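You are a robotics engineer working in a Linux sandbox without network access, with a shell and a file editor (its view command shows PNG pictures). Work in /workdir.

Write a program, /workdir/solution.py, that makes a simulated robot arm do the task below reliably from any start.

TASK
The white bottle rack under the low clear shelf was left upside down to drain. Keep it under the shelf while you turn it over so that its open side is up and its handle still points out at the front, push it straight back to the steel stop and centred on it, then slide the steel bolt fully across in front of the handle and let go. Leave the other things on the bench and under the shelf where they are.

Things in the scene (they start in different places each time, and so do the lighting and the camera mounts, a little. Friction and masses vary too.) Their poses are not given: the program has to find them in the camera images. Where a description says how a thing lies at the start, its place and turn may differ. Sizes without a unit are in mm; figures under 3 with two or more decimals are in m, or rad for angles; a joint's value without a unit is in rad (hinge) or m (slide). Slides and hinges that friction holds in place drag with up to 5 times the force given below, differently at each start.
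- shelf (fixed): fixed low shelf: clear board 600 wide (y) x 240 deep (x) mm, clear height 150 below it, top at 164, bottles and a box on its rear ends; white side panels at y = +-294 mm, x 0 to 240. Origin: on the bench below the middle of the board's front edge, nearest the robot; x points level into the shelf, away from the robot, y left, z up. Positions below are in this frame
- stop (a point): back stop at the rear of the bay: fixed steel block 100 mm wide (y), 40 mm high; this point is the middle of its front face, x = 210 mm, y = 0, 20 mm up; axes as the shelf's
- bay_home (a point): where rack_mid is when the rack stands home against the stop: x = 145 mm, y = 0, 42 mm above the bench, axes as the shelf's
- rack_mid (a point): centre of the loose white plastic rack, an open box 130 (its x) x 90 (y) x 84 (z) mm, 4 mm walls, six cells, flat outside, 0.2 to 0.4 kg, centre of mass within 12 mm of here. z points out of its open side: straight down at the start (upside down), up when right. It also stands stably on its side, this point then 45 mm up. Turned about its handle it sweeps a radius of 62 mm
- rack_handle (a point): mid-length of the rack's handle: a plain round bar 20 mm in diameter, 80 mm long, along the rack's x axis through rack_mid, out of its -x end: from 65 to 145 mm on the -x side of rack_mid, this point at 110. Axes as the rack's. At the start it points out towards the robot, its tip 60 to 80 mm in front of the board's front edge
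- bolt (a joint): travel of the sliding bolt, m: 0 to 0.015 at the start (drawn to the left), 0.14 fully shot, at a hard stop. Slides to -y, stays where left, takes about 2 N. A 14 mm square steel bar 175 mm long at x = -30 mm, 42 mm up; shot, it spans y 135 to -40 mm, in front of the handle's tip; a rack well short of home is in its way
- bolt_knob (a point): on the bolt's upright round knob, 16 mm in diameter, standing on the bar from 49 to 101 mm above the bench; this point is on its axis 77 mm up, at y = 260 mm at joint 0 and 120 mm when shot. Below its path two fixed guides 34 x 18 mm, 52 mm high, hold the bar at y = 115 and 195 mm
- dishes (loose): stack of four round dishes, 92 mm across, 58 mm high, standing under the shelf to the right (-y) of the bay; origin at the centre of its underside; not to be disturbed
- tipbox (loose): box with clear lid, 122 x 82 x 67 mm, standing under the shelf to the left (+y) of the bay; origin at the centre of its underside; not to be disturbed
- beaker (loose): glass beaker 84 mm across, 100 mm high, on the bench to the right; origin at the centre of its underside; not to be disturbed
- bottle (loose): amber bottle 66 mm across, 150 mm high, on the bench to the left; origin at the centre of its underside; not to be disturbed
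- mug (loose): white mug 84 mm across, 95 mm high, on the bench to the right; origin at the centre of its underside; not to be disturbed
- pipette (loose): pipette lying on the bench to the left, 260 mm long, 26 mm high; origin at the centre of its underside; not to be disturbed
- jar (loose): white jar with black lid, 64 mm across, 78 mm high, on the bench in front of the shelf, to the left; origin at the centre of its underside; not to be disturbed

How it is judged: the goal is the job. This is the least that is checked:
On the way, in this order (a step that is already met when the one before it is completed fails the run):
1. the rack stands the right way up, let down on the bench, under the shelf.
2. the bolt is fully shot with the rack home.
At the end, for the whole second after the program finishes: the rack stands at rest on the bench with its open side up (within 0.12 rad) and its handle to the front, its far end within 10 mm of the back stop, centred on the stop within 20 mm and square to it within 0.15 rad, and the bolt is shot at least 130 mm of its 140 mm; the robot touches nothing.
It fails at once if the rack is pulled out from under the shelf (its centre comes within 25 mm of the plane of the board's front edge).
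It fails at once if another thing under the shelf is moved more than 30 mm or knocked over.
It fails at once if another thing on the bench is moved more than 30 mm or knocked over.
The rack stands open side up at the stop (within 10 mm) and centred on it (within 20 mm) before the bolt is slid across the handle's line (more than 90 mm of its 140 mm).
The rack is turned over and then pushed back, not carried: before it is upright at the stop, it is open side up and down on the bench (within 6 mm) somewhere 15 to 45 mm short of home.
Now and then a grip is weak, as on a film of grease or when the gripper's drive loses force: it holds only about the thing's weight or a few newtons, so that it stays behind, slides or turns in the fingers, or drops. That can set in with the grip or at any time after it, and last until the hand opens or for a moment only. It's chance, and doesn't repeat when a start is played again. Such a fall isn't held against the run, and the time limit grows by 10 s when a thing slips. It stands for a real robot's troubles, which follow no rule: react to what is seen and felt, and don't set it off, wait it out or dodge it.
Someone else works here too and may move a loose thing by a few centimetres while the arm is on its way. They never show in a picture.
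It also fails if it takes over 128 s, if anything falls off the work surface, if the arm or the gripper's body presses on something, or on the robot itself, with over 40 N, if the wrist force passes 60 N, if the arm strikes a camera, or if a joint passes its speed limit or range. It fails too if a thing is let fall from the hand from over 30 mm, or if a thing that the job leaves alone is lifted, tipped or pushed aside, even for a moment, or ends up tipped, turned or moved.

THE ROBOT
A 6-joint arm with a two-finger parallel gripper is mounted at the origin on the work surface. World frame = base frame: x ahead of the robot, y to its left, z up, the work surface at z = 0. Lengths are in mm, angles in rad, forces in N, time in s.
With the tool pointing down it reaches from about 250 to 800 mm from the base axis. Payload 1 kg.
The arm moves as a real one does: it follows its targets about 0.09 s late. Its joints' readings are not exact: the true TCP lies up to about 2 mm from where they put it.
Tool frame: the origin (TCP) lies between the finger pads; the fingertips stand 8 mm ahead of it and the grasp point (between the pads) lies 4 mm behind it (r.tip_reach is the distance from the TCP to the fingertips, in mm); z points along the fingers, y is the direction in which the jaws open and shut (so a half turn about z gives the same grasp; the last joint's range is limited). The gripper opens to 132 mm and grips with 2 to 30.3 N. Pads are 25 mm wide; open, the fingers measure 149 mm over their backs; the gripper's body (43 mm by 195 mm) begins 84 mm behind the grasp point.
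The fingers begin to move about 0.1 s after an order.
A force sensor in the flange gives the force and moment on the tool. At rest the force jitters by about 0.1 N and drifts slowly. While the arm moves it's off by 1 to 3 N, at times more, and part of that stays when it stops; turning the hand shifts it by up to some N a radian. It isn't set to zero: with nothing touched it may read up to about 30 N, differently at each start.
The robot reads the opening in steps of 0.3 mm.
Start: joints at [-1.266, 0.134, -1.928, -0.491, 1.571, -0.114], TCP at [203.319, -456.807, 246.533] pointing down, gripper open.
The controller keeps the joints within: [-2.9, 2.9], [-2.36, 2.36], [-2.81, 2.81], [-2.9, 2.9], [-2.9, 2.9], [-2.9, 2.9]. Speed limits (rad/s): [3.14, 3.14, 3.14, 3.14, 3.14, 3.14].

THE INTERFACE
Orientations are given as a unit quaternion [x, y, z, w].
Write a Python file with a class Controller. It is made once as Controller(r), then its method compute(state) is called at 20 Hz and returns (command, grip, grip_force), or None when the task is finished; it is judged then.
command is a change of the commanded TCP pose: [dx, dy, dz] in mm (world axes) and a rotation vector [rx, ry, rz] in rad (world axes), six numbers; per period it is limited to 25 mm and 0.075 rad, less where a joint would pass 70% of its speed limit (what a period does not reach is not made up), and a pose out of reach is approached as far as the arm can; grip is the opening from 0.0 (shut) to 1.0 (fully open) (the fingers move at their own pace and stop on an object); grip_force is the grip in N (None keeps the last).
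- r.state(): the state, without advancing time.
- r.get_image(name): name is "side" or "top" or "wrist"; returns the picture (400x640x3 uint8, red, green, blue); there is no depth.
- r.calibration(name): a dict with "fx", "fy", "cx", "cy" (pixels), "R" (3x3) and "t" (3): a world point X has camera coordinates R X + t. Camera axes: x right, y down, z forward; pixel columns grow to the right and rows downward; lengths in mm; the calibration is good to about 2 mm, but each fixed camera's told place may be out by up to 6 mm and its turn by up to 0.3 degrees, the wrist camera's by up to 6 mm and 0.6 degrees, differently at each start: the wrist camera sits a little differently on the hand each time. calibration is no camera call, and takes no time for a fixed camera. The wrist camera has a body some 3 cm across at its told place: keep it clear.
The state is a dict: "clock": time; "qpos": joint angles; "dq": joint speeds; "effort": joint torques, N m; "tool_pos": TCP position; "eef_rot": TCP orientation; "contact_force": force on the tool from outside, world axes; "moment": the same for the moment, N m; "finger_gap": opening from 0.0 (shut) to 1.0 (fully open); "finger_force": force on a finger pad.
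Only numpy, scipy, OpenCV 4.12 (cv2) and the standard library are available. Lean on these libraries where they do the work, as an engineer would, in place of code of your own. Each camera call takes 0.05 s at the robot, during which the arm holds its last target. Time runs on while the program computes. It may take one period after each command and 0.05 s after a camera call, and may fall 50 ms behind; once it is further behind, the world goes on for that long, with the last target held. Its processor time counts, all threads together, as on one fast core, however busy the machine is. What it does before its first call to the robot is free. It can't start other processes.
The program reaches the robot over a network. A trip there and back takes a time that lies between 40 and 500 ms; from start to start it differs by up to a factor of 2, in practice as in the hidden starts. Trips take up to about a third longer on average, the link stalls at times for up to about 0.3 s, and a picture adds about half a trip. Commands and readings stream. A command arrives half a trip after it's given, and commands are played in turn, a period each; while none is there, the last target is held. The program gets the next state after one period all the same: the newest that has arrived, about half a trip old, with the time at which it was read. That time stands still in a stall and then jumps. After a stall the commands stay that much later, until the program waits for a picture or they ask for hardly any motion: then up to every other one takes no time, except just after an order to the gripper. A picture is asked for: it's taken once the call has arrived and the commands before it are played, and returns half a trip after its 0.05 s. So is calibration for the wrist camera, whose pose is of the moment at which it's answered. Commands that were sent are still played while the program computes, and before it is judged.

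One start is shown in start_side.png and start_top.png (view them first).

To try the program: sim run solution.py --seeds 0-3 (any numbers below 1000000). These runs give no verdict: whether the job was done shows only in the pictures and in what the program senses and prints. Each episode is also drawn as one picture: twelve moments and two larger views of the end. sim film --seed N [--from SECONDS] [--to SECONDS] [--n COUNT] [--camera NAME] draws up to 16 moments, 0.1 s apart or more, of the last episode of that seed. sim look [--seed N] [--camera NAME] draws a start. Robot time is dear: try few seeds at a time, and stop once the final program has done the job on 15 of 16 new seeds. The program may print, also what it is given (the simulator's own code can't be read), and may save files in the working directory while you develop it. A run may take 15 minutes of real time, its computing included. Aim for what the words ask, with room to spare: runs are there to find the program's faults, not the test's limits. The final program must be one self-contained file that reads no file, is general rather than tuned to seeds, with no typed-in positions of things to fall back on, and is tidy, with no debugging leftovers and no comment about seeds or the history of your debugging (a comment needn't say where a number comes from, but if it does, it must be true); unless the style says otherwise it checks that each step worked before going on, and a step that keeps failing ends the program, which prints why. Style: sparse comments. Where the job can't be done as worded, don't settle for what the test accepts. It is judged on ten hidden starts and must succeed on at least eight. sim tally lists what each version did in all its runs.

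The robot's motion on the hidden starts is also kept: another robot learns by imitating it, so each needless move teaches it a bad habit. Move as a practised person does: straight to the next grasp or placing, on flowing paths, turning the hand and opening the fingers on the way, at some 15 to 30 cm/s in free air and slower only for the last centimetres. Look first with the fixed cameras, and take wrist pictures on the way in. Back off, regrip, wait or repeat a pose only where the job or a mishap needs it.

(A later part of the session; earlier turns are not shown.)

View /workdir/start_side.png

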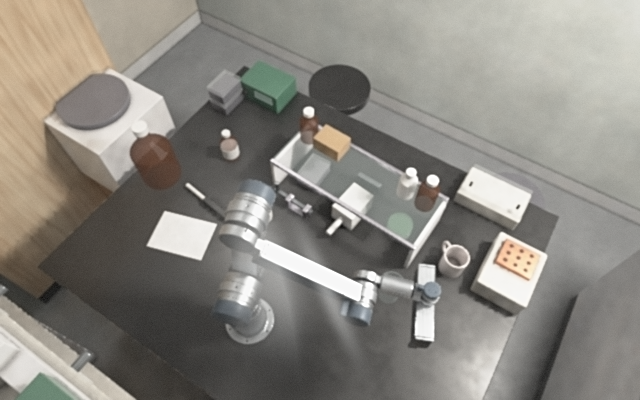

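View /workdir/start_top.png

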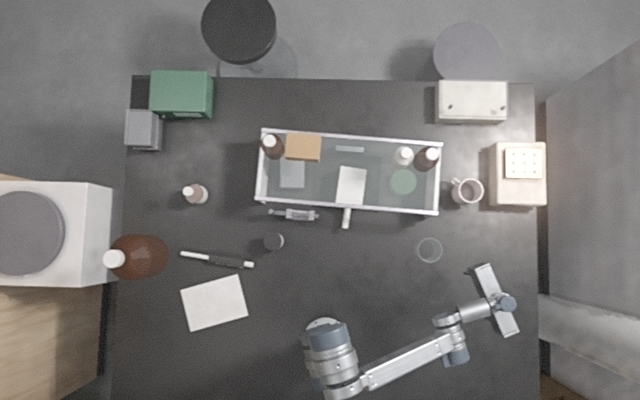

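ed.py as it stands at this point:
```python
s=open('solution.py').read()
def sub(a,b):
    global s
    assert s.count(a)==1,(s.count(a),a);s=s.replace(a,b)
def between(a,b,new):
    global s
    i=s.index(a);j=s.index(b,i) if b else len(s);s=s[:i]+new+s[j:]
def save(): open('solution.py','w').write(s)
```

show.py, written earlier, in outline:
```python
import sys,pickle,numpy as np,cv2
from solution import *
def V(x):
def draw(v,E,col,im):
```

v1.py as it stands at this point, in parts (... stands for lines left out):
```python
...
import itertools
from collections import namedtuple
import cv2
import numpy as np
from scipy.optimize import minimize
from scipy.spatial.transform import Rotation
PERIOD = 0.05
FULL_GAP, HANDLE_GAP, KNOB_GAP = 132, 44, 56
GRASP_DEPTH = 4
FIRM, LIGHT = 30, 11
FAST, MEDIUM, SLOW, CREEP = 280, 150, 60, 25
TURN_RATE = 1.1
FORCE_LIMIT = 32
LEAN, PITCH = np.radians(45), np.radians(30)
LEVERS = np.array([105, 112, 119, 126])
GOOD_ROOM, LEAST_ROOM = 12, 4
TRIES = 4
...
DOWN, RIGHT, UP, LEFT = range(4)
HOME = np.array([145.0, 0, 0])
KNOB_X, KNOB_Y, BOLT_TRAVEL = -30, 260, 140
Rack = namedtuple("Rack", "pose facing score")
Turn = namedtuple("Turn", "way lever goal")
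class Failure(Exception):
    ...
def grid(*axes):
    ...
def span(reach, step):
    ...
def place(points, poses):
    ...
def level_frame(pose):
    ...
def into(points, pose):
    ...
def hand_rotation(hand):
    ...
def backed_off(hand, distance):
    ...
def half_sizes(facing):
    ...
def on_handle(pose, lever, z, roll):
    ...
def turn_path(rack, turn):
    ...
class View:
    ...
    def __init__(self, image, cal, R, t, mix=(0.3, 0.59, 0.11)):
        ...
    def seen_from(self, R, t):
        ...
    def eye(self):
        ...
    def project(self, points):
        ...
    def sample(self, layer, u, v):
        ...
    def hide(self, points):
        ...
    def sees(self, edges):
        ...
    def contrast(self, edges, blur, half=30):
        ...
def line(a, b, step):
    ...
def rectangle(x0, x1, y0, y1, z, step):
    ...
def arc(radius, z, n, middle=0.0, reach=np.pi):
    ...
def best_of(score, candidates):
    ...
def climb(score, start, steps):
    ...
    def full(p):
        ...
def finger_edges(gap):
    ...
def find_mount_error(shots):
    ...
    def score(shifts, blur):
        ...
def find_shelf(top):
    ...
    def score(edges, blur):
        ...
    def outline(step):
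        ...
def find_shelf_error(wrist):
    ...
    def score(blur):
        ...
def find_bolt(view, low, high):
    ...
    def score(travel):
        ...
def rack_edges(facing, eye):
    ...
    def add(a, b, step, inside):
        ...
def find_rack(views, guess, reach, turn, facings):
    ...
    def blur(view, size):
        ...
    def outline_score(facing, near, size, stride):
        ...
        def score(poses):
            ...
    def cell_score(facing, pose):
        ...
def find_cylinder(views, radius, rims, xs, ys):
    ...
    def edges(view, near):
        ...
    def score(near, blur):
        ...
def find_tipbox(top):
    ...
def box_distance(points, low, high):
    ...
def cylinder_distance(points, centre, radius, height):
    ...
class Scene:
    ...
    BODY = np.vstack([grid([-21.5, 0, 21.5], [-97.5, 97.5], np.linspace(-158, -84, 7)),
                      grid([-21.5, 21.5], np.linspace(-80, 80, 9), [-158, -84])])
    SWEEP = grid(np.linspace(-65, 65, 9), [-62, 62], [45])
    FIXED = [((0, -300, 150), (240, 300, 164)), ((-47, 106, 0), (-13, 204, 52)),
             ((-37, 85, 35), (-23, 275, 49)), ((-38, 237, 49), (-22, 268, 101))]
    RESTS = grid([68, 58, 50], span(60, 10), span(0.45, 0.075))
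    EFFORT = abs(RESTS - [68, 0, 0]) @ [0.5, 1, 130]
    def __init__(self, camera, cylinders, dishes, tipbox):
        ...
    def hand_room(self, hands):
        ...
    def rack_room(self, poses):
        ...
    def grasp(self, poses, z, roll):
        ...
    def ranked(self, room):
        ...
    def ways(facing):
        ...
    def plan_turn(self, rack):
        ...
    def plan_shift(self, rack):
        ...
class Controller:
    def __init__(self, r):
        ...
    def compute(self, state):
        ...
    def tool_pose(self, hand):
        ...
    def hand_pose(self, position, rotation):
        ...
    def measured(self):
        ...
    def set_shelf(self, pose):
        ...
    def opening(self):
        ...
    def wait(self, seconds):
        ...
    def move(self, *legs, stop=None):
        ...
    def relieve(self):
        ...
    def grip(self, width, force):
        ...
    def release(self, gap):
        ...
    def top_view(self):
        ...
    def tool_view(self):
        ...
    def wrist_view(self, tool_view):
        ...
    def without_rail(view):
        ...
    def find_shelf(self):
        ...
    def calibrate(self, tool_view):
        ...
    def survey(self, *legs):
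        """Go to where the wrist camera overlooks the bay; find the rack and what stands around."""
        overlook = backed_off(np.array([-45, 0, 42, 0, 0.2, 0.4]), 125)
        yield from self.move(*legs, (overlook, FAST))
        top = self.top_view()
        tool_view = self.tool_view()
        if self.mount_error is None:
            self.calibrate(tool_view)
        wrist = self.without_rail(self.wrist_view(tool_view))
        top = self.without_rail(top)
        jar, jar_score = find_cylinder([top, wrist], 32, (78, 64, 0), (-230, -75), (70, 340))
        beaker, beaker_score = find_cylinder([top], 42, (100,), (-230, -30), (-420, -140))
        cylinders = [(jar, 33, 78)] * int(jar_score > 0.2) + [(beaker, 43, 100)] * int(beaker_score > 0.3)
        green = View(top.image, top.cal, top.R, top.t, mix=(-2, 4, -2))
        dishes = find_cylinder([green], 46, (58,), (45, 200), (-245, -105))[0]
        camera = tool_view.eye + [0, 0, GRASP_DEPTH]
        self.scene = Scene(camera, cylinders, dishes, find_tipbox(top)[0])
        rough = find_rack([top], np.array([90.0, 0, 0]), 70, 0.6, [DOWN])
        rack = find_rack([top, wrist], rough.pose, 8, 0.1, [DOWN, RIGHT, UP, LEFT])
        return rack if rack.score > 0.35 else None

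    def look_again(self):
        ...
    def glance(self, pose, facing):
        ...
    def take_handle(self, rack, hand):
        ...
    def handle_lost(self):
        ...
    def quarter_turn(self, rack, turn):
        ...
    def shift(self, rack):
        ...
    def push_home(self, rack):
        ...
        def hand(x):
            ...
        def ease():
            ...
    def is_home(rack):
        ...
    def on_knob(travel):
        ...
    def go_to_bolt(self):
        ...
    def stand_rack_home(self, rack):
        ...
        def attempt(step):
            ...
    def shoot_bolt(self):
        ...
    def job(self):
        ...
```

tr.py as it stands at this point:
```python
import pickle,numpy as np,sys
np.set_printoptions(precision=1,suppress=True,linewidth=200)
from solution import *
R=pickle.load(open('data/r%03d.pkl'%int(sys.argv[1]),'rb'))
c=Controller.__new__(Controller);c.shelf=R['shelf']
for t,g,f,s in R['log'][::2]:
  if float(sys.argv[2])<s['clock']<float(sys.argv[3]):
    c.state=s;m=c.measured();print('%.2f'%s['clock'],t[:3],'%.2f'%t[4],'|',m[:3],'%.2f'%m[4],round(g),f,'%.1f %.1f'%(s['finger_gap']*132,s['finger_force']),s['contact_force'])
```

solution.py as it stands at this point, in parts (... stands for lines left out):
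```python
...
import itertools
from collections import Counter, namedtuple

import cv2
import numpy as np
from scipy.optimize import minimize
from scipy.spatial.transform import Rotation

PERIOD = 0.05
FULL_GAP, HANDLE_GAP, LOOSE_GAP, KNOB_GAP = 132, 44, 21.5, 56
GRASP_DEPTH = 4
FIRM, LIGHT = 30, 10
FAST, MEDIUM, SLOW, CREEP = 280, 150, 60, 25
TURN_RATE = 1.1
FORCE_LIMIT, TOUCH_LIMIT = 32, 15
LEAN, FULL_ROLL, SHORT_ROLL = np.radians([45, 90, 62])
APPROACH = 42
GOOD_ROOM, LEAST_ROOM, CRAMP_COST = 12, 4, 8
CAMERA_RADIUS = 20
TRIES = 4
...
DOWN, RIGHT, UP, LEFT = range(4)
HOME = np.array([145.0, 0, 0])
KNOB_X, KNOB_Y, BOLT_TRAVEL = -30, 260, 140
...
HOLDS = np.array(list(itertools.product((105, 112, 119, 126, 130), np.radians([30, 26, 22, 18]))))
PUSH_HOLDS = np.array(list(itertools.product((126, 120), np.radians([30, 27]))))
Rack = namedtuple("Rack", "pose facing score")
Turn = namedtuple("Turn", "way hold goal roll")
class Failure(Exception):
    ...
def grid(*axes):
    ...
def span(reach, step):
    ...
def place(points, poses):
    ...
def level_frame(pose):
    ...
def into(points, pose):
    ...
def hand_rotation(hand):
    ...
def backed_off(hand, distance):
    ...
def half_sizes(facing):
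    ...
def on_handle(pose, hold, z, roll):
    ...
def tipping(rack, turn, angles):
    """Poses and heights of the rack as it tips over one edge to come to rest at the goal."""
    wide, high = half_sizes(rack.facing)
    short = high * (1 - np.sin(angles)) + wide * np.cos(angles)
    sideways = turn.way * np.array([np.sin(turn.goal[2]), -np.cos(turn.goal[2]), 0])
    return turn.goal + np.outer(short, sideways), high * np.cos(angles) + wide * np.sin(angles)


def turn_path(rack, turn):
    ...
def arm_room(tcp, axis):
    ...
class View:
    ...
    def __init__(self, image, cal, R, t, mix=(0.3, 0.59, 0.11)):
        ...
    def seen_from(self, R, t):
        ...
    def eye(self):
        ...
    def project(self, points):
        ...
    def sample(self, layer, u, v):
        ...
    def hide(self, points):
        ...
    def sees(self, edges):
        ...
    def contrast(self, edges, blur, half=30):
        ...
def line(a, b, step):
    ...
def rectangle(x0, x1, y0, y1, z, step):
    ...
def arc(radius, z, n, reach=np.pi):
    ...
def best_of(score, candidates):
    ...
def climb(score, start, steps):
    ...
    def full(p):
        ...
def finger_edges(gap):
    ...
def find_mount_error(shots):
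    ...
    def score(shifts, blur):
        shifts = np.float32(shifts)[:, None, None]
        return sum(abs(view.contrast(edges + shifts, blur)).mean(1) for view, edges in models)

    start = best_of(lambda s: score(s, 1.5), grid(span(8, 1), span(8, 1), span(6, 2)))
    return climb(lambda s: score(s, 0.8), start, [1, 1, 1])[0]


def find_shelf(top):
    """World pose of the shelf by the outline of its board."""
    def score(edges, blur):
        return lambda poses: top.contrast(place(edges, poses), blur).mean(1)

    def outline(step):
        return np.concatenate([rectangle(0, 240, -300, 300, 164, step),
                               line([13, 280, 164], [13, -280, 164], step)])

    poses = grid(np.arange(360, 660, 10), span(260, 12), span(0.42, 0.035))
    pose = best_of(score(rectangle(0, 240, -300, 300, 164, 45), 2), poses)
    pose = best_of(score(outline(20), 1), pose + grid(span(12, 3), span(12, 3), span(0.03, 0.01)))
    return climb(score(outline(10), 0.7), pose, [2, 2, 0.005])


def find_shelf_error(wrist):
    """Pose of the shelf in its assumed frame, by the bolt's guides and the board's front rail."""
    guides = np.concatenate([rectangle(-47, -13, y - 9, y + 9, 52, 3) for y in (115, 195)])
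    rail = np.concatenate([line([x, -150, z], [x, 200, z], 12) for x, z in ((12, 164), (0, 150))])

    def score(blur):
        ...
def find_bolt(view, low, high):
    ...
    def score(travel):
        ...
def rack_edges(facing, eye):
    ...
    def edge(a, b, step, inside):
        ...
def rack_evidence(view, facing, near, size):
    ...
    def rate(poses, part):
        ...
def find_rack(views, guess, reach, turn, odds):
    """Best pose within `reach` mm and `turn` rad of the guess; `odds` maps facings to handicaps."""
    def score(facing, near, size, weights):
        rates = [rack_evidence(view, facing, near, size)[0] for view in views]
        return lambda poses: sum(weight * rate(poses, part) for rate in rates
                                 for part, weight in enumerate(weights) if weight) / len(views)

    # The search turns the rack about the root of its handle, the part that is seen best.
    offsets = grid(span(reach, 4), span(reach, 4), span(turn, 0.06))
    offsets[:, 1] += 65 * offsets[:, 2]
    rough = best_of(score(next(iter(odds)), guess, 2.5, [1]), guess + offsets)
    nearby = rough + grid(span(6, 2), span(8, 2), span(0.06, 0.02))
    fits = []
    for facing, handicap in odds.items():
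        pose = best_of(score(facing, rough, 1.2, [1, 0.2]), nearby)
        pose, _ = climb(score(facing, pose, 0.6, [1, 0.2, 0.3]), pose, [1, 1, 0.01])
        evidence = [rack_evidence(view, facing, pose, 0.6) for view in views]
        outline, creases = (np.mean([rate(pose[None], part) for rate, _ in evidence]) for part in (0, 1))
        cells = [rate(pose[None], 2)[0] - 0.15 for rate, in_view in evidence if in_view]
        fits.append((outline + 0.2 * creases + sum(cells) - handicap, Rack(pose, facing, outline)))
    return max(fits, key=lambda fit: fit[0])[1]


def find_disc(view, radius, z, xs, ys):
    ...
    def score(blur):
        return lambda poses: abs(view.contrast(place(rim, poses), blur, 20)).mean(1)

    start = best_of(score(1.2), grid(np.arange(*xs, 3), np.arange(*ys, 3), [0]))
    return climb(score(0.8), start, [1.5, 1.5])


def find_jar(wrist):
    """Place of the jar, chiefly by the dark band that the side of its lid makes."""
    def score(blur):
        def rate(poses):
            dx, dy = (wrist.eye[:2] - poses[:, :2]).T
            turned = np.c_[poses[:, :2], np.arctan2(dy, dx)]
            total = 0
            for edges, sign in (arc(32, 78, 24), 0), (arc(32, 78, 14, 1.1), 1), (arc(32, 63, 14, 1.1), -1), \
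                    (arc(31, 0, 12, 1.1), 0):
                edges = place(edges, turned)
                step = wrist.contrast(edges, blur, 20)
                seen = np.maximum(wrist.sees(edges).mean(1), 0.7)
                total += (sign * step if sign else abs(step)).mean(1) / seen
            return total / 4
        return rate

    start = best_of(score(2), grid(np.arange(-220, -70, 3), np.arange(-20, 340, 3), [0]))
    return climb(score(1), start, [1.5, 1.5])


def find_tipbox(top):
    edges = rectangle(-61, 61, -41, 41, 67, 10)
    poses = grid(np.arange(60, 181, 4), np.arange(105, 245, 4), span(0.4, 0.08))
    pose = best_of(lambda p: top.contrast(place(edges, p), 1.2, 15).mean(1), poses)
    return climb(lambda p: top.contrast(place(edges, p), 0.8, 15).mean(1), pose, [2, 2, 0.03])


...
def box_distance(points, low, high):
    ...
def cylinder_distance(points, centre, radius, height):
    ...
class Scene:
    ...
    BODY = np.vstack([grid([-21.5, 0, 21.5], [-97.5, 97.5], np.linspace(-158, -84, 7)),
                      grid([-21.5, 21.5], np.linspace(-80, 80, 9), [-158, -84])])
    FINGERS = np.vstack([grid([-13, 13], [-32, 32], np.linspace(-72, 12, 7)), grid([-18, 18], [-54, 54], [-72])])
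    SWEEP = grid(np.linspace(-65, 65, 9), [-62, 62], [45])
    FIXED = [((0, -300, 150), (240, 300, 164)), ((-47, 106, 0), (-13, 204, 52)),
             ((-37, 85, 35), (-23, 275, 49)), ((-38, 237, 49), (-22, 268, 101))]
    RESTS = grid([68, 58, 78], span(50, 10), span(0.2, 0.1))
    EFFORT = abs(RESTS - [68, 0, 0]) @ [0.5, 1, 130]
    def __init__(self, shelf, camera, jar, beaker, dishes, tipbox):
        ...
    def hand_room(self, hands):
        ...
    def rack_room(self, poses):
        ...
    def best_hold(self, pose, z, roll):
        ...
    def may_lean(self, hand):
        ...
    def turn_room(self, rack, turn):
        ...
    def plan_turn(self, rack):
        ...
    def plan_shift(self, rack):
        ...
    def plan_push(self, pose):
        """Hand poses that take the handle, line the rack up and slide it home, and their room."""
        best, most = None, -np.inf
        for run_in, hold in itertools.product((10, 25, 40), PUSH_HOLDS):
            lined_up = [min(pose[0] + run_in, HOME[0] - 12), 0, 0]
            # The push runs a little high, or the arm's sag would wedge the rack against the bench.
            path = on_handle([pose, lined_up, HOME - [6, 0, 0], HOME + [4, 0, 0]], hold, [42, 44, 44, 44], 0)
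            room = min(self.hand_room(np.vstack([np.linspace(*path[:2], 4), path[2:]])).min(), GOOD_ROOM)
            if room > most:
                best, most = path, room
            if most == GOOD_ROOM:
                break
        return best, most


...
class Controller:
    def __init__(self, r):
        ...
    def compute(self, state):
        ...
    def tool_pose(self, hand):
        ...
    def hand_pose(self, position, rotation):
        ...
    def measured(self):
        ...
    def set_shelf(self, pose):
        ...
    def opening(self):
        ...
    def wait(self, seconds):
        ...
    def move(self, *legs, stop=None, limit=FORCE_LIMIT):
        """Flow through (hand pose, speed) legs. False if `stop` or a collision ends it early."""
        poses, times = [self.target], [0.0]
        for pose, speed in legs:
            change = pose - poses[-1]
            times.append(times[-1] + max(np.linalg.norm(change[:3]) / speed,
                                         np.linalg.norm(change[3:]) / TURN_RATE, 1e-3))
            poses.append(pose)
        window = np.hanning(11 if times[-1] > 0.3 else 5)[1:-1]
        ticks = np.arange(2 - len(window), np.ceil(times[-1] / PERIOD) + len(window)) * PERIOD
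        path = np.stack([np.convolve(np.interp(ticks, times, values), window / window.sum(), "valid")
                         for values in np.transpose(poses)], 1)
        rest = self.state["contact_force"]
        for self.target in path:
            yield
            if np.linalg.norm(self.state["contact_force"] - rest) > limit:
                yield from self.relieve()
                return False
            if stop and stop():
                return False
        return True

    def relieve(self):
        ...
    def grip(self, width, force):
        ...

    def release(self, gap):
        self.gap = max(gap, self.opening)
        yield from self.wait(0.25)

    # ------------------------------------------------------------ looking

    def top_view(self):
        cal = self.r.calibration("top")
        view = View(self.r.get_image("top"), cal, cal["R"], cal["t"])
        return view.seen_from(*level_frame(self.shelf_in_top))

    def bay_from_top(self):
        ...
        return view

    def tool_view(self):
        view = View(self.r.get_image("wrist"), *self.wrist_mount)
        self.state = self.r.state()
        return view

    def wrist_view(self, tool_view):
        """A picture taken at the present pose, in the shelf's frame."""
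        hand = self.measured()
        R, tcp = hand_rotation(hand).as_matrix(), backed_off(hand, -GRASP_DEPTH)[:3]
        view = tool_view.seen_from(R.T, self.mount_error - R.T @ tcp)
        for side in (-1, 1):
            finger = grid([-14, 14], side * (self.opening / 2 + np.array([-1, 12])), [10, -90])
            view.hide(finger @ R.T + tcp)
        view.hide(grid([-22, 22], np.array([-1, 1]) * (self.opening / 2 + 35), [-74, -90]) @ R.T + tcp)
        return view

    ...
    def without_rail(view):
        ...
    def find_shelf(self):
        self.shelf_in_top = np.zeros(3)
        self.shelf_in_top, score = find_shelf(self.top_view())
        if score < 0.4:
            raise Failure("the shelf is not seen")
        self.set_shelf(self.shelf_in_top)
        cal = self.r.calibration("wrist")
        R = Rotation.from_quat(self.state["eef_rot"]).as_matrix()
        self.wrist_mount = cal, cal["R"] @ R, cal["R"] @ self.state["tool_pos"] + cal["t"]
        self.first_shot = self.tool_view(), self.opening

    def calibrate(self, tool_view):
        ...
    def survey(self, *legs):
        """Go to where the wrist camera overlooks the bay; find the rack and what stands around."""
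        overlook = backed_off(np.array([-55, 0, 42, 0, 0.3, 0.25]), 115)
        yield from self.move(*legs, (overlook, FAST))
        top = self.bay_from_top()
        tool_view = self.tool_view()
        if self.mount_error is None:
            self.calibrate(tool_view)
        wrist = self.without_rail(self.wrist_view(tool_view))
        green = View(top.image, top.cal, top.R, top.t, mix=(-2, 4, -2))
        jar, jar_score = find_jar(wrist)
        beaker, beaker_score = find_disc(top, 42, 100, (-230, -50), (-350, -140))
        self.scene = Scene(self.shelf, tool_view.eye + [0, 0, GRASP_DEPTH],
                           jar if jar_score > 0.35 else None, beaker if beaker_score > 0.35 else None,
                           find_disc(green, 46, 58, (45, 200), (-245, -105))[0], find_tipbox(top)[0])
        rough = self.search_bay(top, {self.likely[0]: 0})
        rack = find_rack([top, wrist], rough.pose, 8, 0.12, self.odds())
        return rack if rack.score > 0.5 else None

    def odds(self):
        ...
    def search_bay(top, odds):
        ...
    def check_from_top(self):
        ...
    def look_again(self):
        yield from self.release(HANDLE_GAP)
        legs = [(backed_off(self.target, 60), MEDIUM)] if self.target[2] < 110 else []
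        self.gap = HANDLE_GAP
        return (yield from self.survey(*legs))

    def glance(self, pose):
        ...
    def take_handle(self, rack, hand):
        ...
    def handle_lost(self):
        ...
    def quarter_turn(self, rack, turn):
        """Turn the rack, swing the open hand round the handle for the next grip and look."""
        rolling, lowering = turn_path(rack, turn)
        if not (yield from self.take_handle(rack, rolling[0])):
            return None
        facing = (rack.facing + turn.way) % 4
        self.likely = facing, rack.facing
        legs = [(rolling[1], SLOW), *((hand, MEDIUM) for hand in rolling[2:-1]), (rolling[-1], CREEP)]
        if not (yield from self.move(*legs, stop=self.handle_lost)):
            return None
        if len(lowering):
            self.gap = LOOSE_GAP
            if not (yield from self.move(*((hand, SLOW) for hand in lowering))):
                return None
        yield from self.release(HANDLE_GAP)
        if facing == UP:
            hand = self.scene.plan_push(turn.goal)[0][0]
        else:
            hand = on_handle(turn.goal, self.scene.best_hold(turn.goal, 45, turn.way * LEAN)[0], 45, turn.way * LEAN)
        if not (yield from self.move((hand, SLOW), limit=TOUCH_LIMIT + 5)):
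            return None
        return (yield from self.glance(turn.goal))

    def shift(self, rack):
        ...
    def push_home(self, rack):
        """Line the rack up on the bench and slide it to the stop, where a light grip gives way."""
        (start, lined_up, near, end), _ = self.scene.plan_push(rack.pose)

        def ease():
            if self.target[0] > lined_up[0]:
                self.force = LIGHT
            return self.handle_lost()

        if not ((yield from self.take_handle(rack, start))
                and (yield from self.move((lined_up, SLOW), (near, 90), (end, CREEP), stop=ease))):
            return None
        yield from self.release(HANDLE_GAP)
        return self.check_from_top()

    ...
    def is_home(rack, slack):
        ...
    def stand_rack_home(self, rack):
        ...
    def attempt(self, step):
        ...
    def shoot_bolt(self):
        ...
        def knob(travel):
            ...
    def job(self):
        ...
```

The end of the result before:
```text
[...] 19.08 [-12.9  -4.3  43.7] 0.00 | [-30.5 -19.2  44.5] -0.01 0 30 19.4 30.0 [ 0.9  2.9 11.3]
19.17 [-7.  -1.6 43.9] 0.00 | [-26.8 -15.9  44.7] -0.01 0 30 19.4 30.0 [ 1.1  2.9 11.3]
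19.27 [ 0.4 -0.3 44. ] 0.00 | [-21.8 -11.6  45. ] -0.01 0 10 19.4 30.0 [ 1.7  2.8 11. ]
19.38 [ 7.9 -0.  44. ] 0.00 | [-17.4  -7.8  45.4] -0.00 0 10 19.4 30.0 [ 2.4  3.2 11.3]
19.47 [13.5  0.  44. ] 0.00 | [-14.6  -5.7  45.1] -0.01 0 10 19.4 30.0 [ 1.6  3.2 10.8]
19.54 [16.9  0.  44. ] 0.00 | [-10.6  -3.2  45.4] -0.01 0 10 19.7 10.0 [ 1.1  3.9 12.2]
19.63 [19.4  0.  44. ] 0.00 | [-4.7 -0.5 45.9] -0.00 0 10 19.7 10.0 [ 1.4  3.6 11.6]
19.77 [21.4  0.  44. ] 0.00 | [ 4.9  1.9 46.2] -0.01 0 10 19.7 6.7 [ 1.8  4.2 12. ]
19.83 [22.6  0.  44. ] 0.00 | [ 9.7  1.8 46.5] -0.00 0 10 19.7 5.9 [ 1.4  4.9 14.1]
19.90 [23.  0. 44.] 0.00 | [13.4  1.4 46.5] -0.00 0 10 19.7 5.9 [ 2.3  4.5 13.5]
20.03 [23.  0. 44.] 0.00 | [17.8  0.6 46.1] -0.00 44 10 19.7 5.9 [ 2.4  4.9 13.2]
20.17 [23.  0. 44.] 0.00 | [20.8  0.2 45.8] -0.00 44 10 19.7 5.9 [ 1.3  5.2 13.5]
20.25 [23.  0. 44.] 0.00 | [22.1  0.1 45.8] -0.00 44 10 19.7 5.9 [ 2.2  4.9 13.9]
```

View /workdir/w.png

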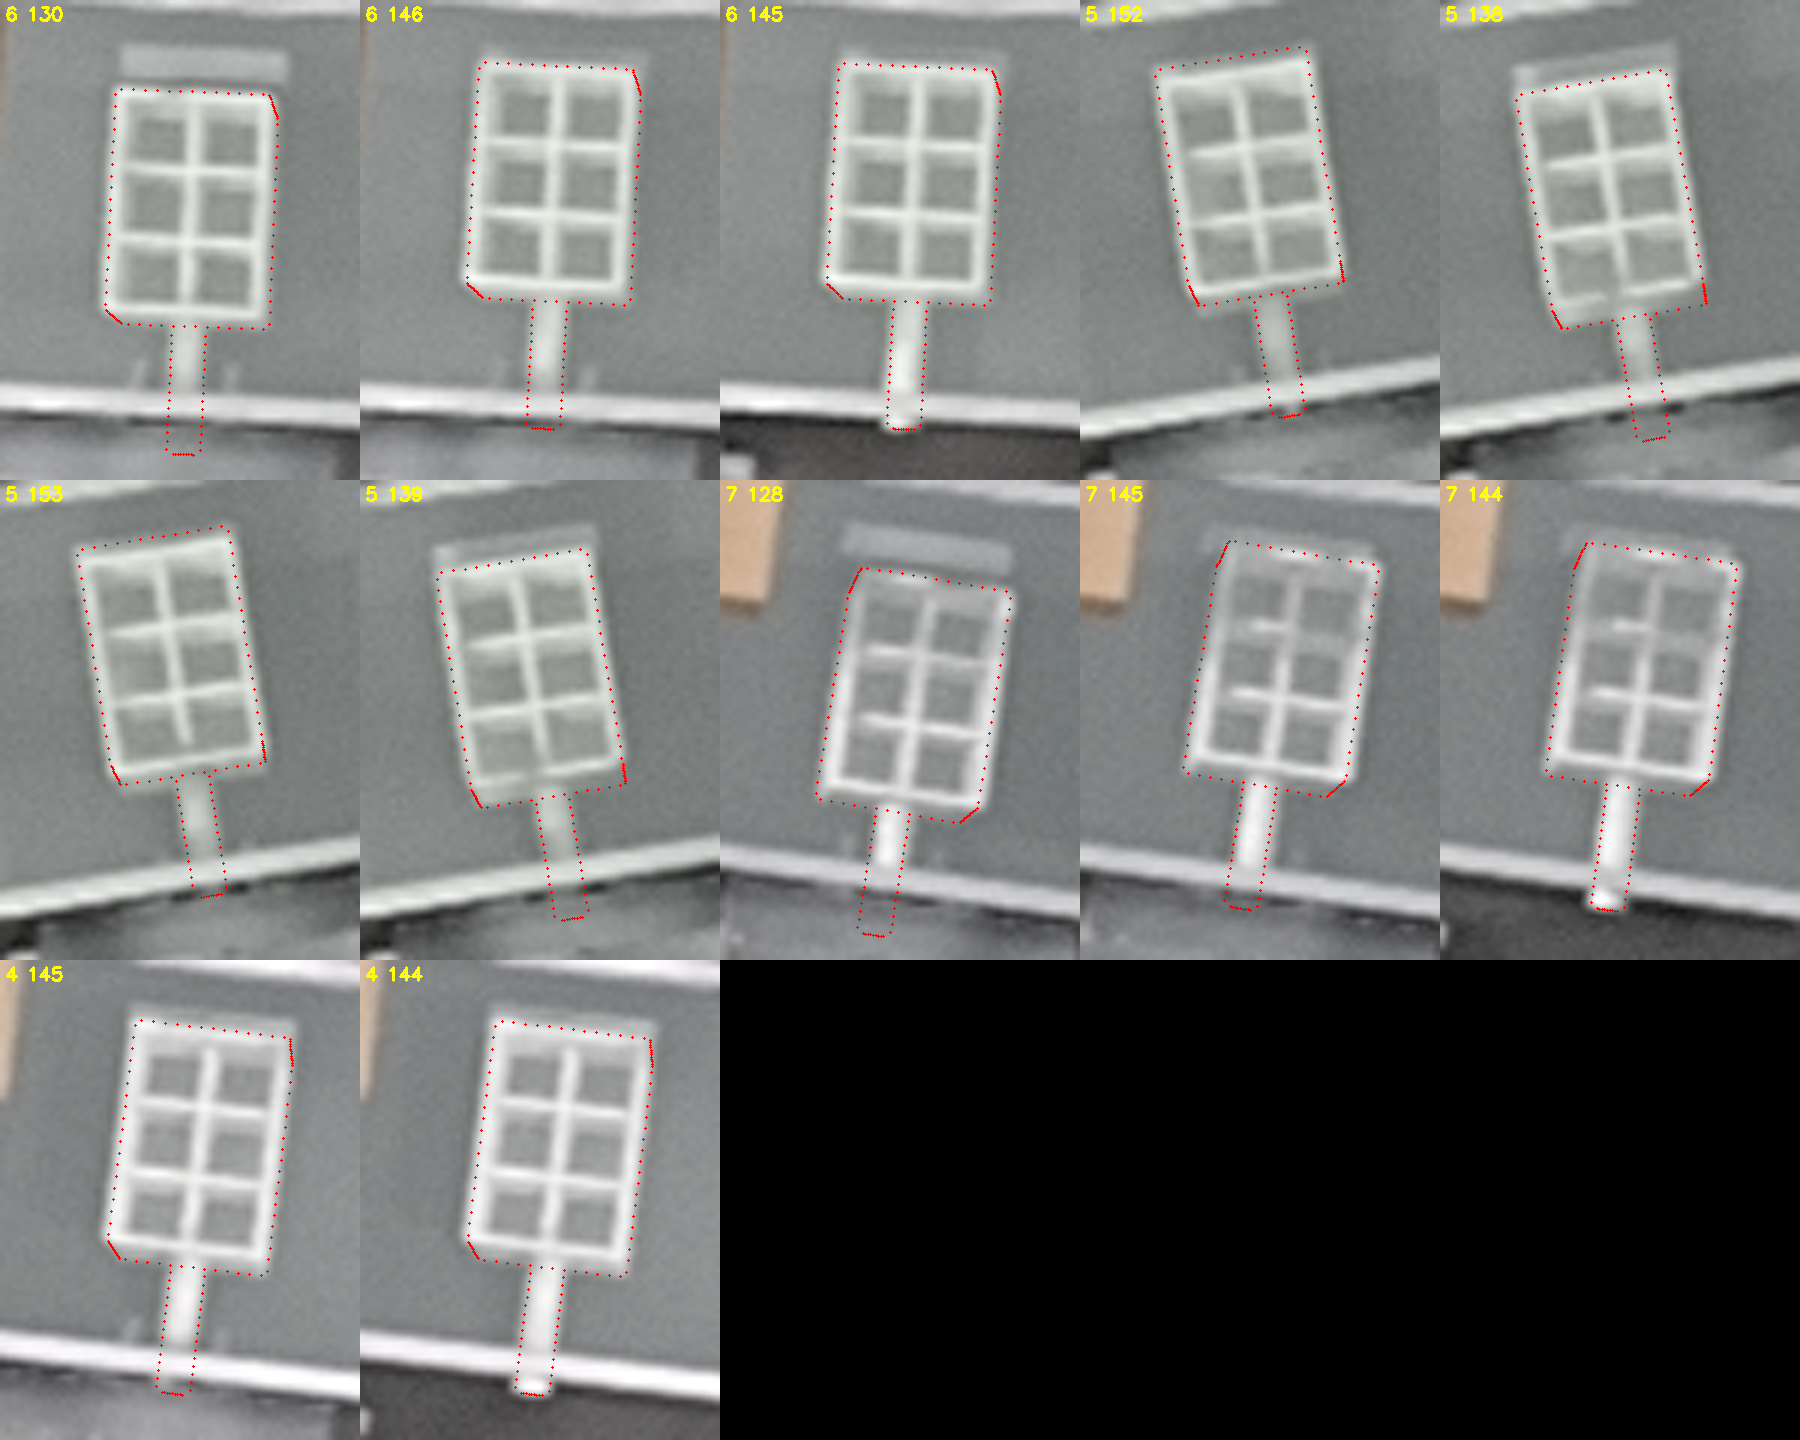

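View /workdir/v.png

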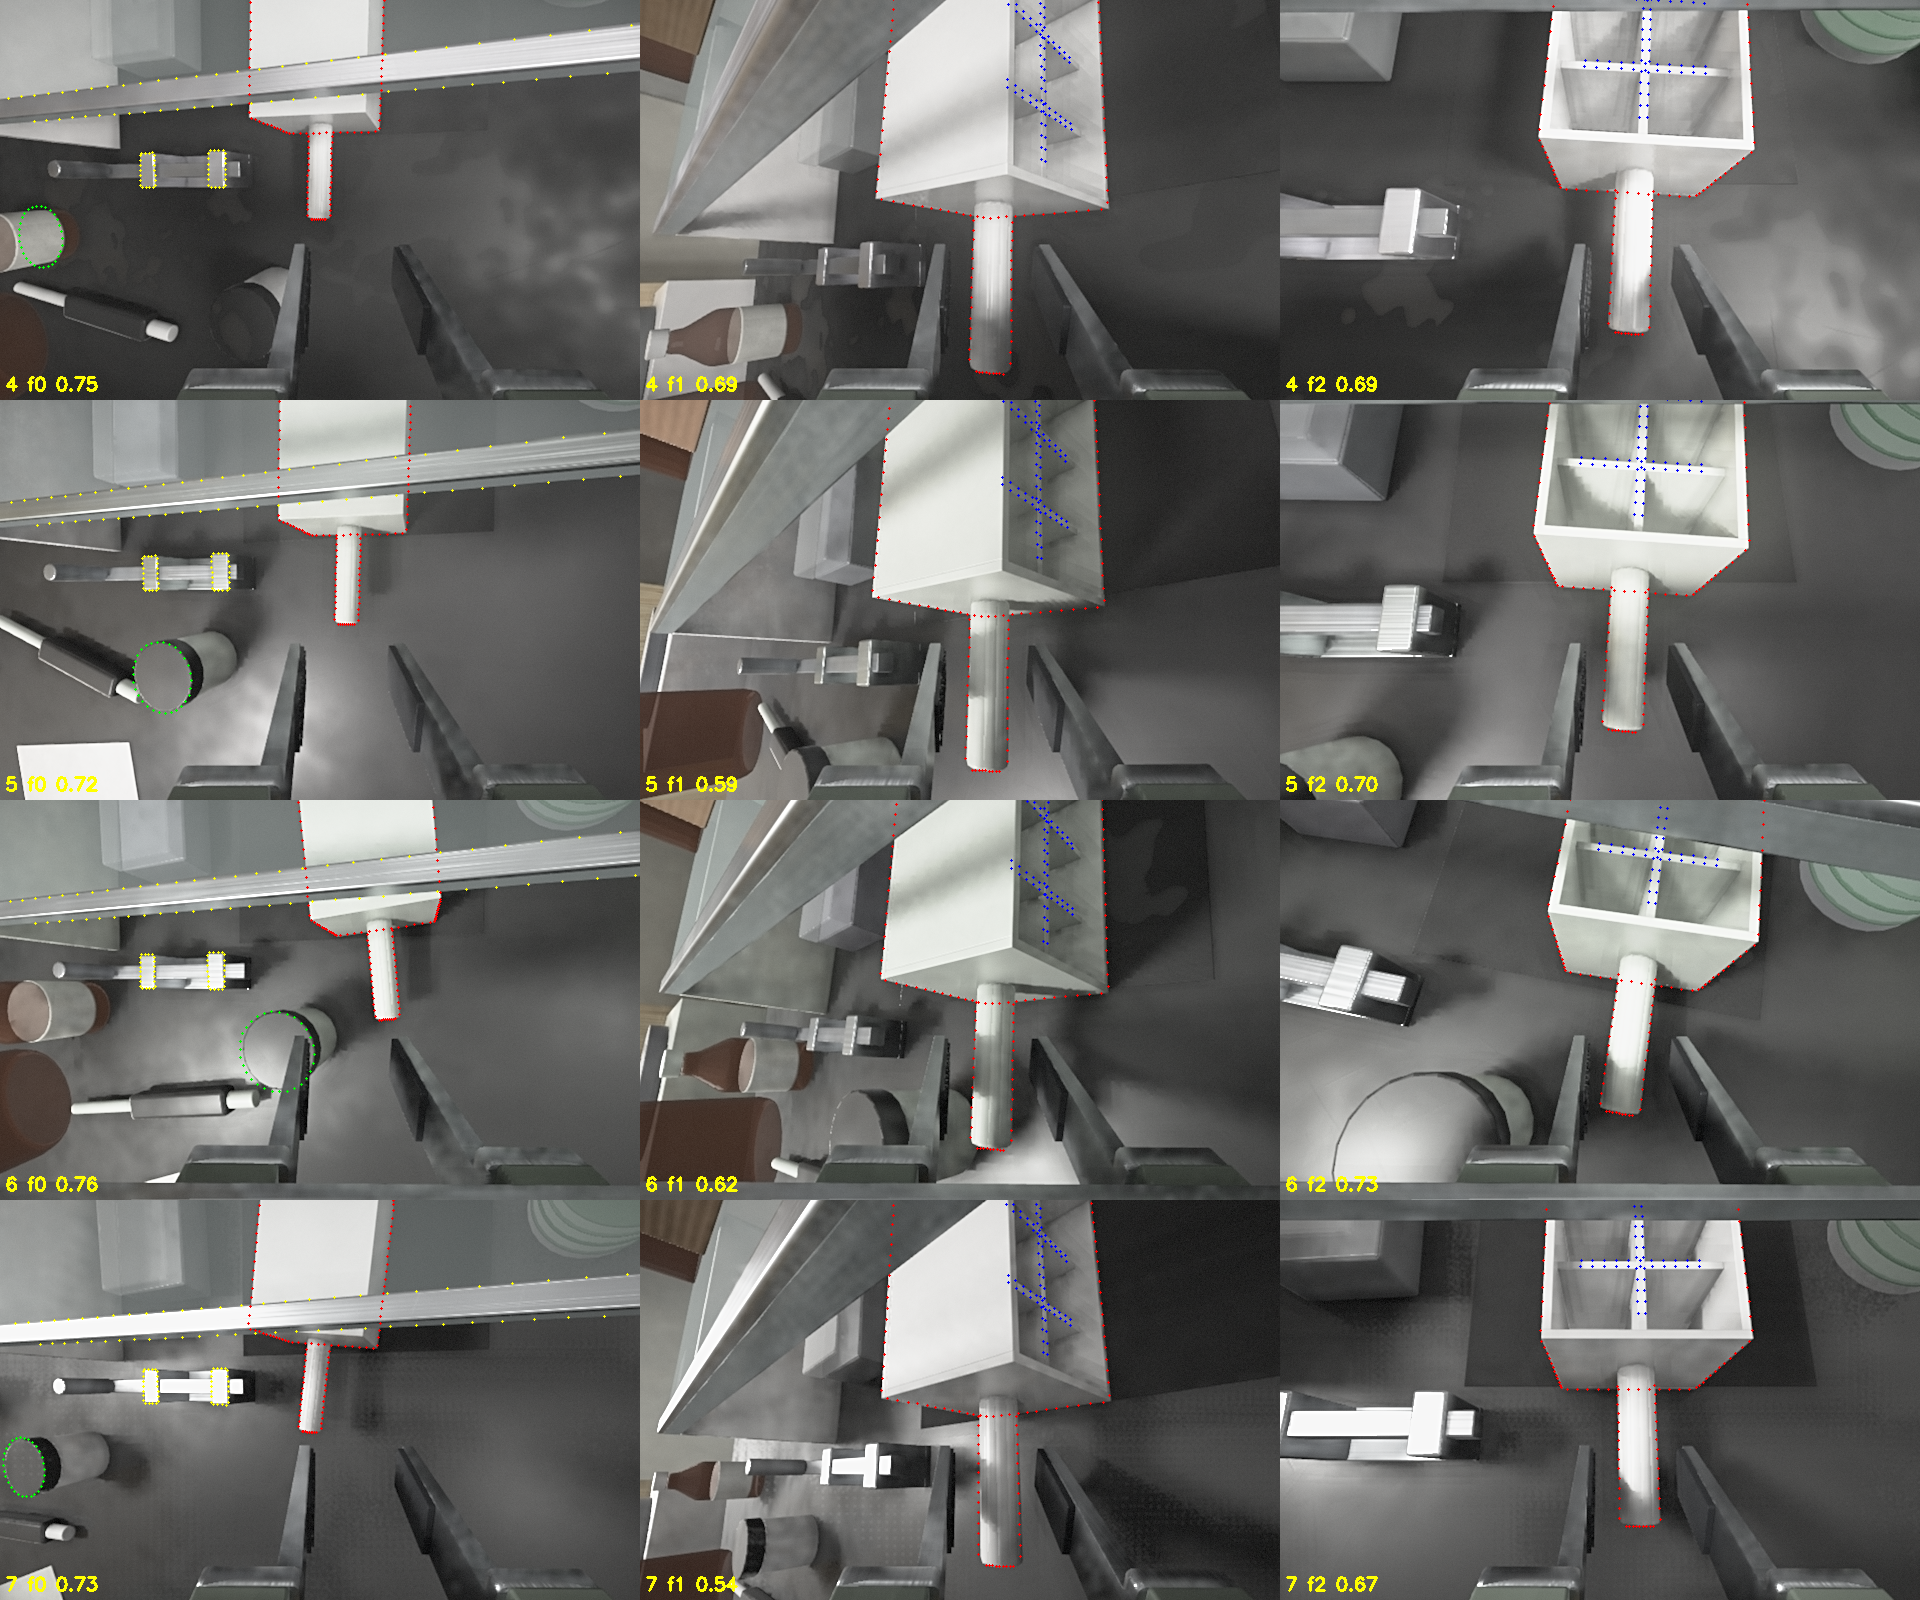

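```bash
cd /workdir; python3 tr.py 4 26.9 28.4;python3 - <<'E'
from ed import *
sub('''        pose = best_of(score(facing, rough, 1.2, [1, 0.2]), nearby)
        pose, _ = climb(score(facing, pose, 0.6, [1, 0.2, 0.3]), pose, [1, 1, 0.01])''','''        pose = best_of(score(facing, rough, 1.2, [1, 0.2, 0.5]), nearby)
        pose, _ = climb(score(facing, pose, 0.6, [1, 0.2, 0.5]), pose, [1, 1, 0.01])''')
sub("grid(span(6, 2), span(8, 2), span(0.06, 0.02))","grid(span(10, 2), span(8, 2), span(0.06, 0.02))")
between("def find_jar(","def find_tipbox",'''def find_jar(wrist, top):
    """Place of the jar, chiefly by the dark band that the side of its lid makes."""
    lid = arc(32, 78, 24)
    rims = (lid, 0), (arc(32, 78, 14, 1.1), 1), (arc(32, 63, 14, 1.1), -1), (arc(31, 0, 12, 1.1), 0)

    def score(poses, blur):
        dx, dy = (wrist.eye[:2] - poses[:, :2]).T
        poses = np.c_[poses[:, :2], np.arctan2(dy, dx)]
        total = abs(top.contrast(place(lid, poses), 0.8, 15)).mean(1)
        for rim, sign in rims:
            edges = place(rim, poses)
            step = wrist.contrast(edges, blur, 10)
            total += (sign * step if sign else abs(step)).mean(1) / wrist.sees(edges).mean(1).clip(0.5)
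        return total / 5

    start = best_of(lambda p: score(p, 1.8), grid(np.arange(-220, -50, 3), np.arange(-20, 360, 3), [0]))
    return climb(lambda p: score(p, 1), start, [1.5, 1.5])


''')
sub("find_jar(wrist)\n","find_jar(wrist, self.first_top)\n")
sub('''        self.shelf_in_top = np.zeros(3)
        self.shelf_in_top, score = find_shelf(self.top_view())
''','''        top = self.top_view()
        self.shelf_in_top, score = find_shelf(top)
''')
sub('''        self.set_shelf(self.shelf_in_top)
''','''        self.set_shelf(self.shelf_in_top)
        self.first_top = top.seen_from(*level_frame(self.shelf_in_top))
''')
between("    def top_view(","    def wrist_view",'''    def picture(self, name):
        image = self.r.get_image(name)
        self.state = self.r.state()
        if self.gap > 0:
            self.free_force = self.state["contact_force"]
        return image

    def top_view(self):
        cal = self.r.calibration("top")
        return View(self.picture("top"), cal, cal["R"], cal["t"])

    def bay_from_top(self):
        """A picture from the top camera, less what the shelf's rail and the hand cover."""
        view = self.without_rail(self.top_view().seen_from(*level_frame(self.shelf_in_top)))
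        view.hide(hand_rotation(self.target).apply(Scene.BODY * [1.8, 1.2, 1.1]) + self.target[:3])
        return view

    def tool_view(self):
        return View(self.picture("wrist"), *self.wrist_mount)

''')
sub('''        rest = self.state["contact_force"]\n''','')
sub("- rest) > limit","- self.free_force) > limit")
sub("= 32, 15","= 36, 15")
sub("if not (yield from self.move((hand, SLOW), limit=TOUCH_LIMIT + 5)):","if not (yield from self.move((hand, SLOW))):")
sub("44, 21.5, 56","44, 23, 56")
sub("    short = high * (1 - np.sin(angles)) + wide * np.cos(angles)\n","    # The edge skids back a little, so the rack travels less far than if it rolled cleanly.\n    short = 0.8 * (high * (1 - np.sin(angles)) + wide * np.cos(angles))\n")
sub('''            lined_up = [min(pose[0] + run_in, HOME[0] - 12), 0, 0]
''','''            xs = np.maximum([min(pose[0] + run_in, HOME[0] - 12), HOME[0] - 5, HOME[0] + 4], pose[0])
''')
sub("on_handle([pose, lined_up, HOME - [6, 0, 0], HOME + [4, 0, 0]], hold","on_handle([pose, *np.outer(xs, [1, 0, 0])], hold")
between('''        """Line the rack up on''',"        yield from self.release(HANDLE_GAP)\n        return self.check",'''        """Line the rack up on the bench and slide it to the stop, where the arm gives a little."""
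        (start, lined_up, near, end), _ = self.scene.plan_push(rack.pose)
        legs = (lined_up, SLOW), (near, 90), (end, CREEP)
        if not ((yield from self.take_handle(rack, start)) and (yield from self.move(*legs, stop=self.handle_lost))):
            return None
''')
save()
E
cat > t8.py <<'E'
from show import *
np.set_printoptions(precision=2,suppress=True,linewidth=200)
for n in map(int,sys.argv[1:]):
  R=pickle.load(open('data/r%03d.pkl'%n,'rb'))
  for name,a,o in R['calls']:
    if name=='find_shelf': top=V(a[0]).seen_from(*level_frame(o[0]))
    if name=='find_rack' and len(a[0])==2: print(n,'jar',find_jar(V(a[0][1]),top))
    if name=='find_rack' and len(a[0])==1 and a[0][0][2]['fx']>400 and o[1]==2: print(n,np.array(o[0]),Controller.search_bay(V(a[0][0]),{2:0,0:0}))
    if name=='find_bolt': print(n,'bolt',o,find_shelf_error(V(a[0])))
E
python3 t8.py 0 1 2 3 4 5 6 7
```

```text
27.03 [-30.  113.9  82. ] 0.00 | [-28.5 135.8  82.9] 0.01 0 10 15.7 10.0 [-5.9 -7.4 23.7]
27.15 [-30.  113.1  82. ] 0.00 | [-28.3 127.2  82.9] 0.01 0 10 15.7 10.0 [-6.1 -6.4 24.9]
27.24 [-30. 113.  82.] 0.00 | [-28.3 123.9  82.9] 0.01 0 10 15.7 10.0 [-6.  -6.3 24.7]
27.34 [-30. 113.  82.] 0.00 | [-28.4 121.7  82.9] 0.01 0 10 15.7 10.0 [-2.2 -3.7 21.8]
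27.43 [-30. 113.  82.] 0.00 | [-28.4 121.6  83. ] 0.01 56 10 15.7 10.0 [ 4.1  4.4 14.6]
27.53 [-30. 113.  82.] 0.00 | [-28.5 121.4  83.1] 0.01 56 10 16.0 10.0 [ 8.7  9.7 10.1]
27.68 [-30.  113.   82.1] 0.00 | [-28.5 120.4  83.1] 0.01 56 10 18.2 10.0 [ 9.1  9.5 10.1]
27.75 [-30.7 113.   84.3] 0.00 | [-28.5 120.2  83.1] 0.01 56 10 18.5 10.0 [ 9.6  9.3 10.1]
27.84 [-32.9 113.   91.5] 0.00 | [-28.5 120.2  83.1] 0.01 56 10 18.5 10.0 [9.1 9.5 9.7]
27.98 [-36.7 113.  103.6] 0.00 | [-28.5 114.6  81.4] 0.00 56 10 38.9 0.0 [  2.4 -10.4  12.9]
28.07 [-41.1 113.  117.8] 0.00 | [-28.9 112.8  81.2] 0.00 56 10 53.6 0.0 [  2.9 -10.4  13.1]
28.18 [-45.5 113.  132.1] 0.00 | [-29.2 112.3  82.5] 0.00 56 10 55.8 0.0 [  3.  -10.5  12.6]
28.27 [-49.5 113.  145.2] 0.00 | [-30.3 111.6  85.9] -0.00 56 10 56.1 0.0 [  3.3 -10.7  12.5]
28.32 [-52.3 113.  154.2] 0.00 | [-31.1 111.   88.7] -0.00 56 10 56.1 0.0 [  3.2 -11.2  11.7]
0 jar (array([-124.23,  160.63,    0.  ]), np.float64(0.6759675741195679))
0 [148.28   1.37  -0.  ] Rack(pose=array([144.75,   1.38,  -0.01]), facing=2, score=np.float32(0.64859444))
0 bolt [np.float64(136.5), np.float32(0.48373073)] (array([-0.15,  0.84,  0.  ]), np.float64(0.7765264242056771))
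1 jar (array([-167.24,  214.22,    0.  ]), np.float64(0.6638274192810059))
1 [147.24   3.61  -0.01] Rack(pose=array([144.27,   3.34,  -0.  ]), facing=2, score=np.float32(0.6701266))
1 bolt [np.float64(135.5), np.float32(0.54323184)] (array([-0.14, -1.05,  0.  ]), np.float64(0.837526059774837))
1 bolt [np.float64(135.0), np.float32(0.5420268)] (array([-0.07, -0.32,  0.  ]), np.float64(0.8253279853341108))
1 bolt [np.float64(134.5), np.float32(0.54144204)] (array([-0.19, -0.14,  0.  ]), np.float64(0.8219273780187376))
1 bolt [np.float64(134.5), np.float32(0.54651815)] (array([-0.37, -0.08,  0.  ]), np.float64(0.8297755941714042))
2 jar (array([-167.69,  214.8 ,    0.  ]), np.float64(0.6933155655860901))
2 jar (array([-167.02,  214.77,    0.  ]), np.float64(0.6988356113433838))
3 jar (array([-96.  ,  43.56,   0.  ]), np.float64(0.6704185605049133))
3 jar (array([-96.59,  42.58,   0.  ]), np.float64(0.6732224225997925))
3 [156.84  -1.5   -0.03] Rack(pose=array([110.51,  -3.01,  -0.  ]), facing=2, score=np.float32(0.6929946))
3 bolt [np.float64(137.5), np.float32(0.5165607)] (array([-0.7 ,  1.45, -0.  ]), np.float64(0.7949531103672903))
4 jar (array([-160.94,   76.69,    0.  ]), np.float64(0.46294480562210083))
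4 [144.64  -4.58  -0.  ] Rack(pose=array([144.57,  -4.61,  -0.  ]), facing=2, score=np.float32(0.6775161))
4 [144.14  -4.55  -0.01] Rack(pose=array([144.03,  -4.66,  -0.01]), facing=2, score=np.float32(0.69468063))
4 bolt [np.float64(138.0), np.float32(0.6621536)] (array([-0.18,  0.98,  0.  ]), np.float64(0.8182958797817794))
5 jar (array([-124.15,  160.2 ,    0.  ]), np.float64(0.6894003748893738))
5 [152.45   1.5    0.  ] Rack(pose=array([145.06,   1.27,  -0.  ]), facing=2, score=np.float32(0.58520156))
5 [138.34   2.59   0.01] Rack(pose=array([138.22,   2.56,   0.01]), facing=2, score=np.float32(0.58468646))
5 [152.51   0.24   0.  ] Rack(pose=array([145.28,  -0.08,   0.  ]), facing=2, score=np.float32(0.6044284))
5 [138.68   2.53   0.01] Rack(pose=array([138.63,   2.61,   0.01]), facing=2, score=np.float32(0.577113))
6 jar (array([-95.8 ,  42.77,   0.  ]), np.float64(0.6712265014648438))
6 [130.33  -0.82   0.02] Rack(pose=array([129.77,  -0.14,  -0.02]), facing=2, score=np.float32(0.66337967))
6 [145.71  -1.2    0.01] Rack(pose=array([145.57,  -1.32,   0.  ]), facing=2, score=np.float32(0.657708))
6 [145.4   -1.19   0.01] Rack(pose=array([145.22,  -1.38,   0.  ]), facing=2, score=np.float32(0.67448694))
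6 bolt [np.float64(137.0), np.float32(0.5607598)] (array([-0.78,  1.14, -0.  ]), np.float64(0.8238952567964818))
7 jar (array([-117.29,  343.21,    0.  ]), np.float64(0.6357859969139099))
7 [128.06  -1.36  -0.03] Rack(pose=array([127.86,  -1.2 ,  -0.03]), facing=2, score=np.float32(0.6209162))
7 [144.61  -3.84  -0.03] Rack(pose=array([144.11,  -3.68,  -0.03]), facing=2, score=np.float32(0.5970682))
7 bolt [np.float64(7.5), np.float32(0.4118019)] (array([-0.42, -1.55, -0.  ]), np.float64(0.7126924589463848))
7 [144.32  -4.17  -0.01] Rack(pose=array([143.91,  -3.69,  -0.03]), facing=2, score=np.float32(0.6224782))
7 bolt [np.float64(137.5), np.float32(0.56688684)] (array([-1.15,  0.2 , -0.  ]), np.float64(0.8399388027058717))
```

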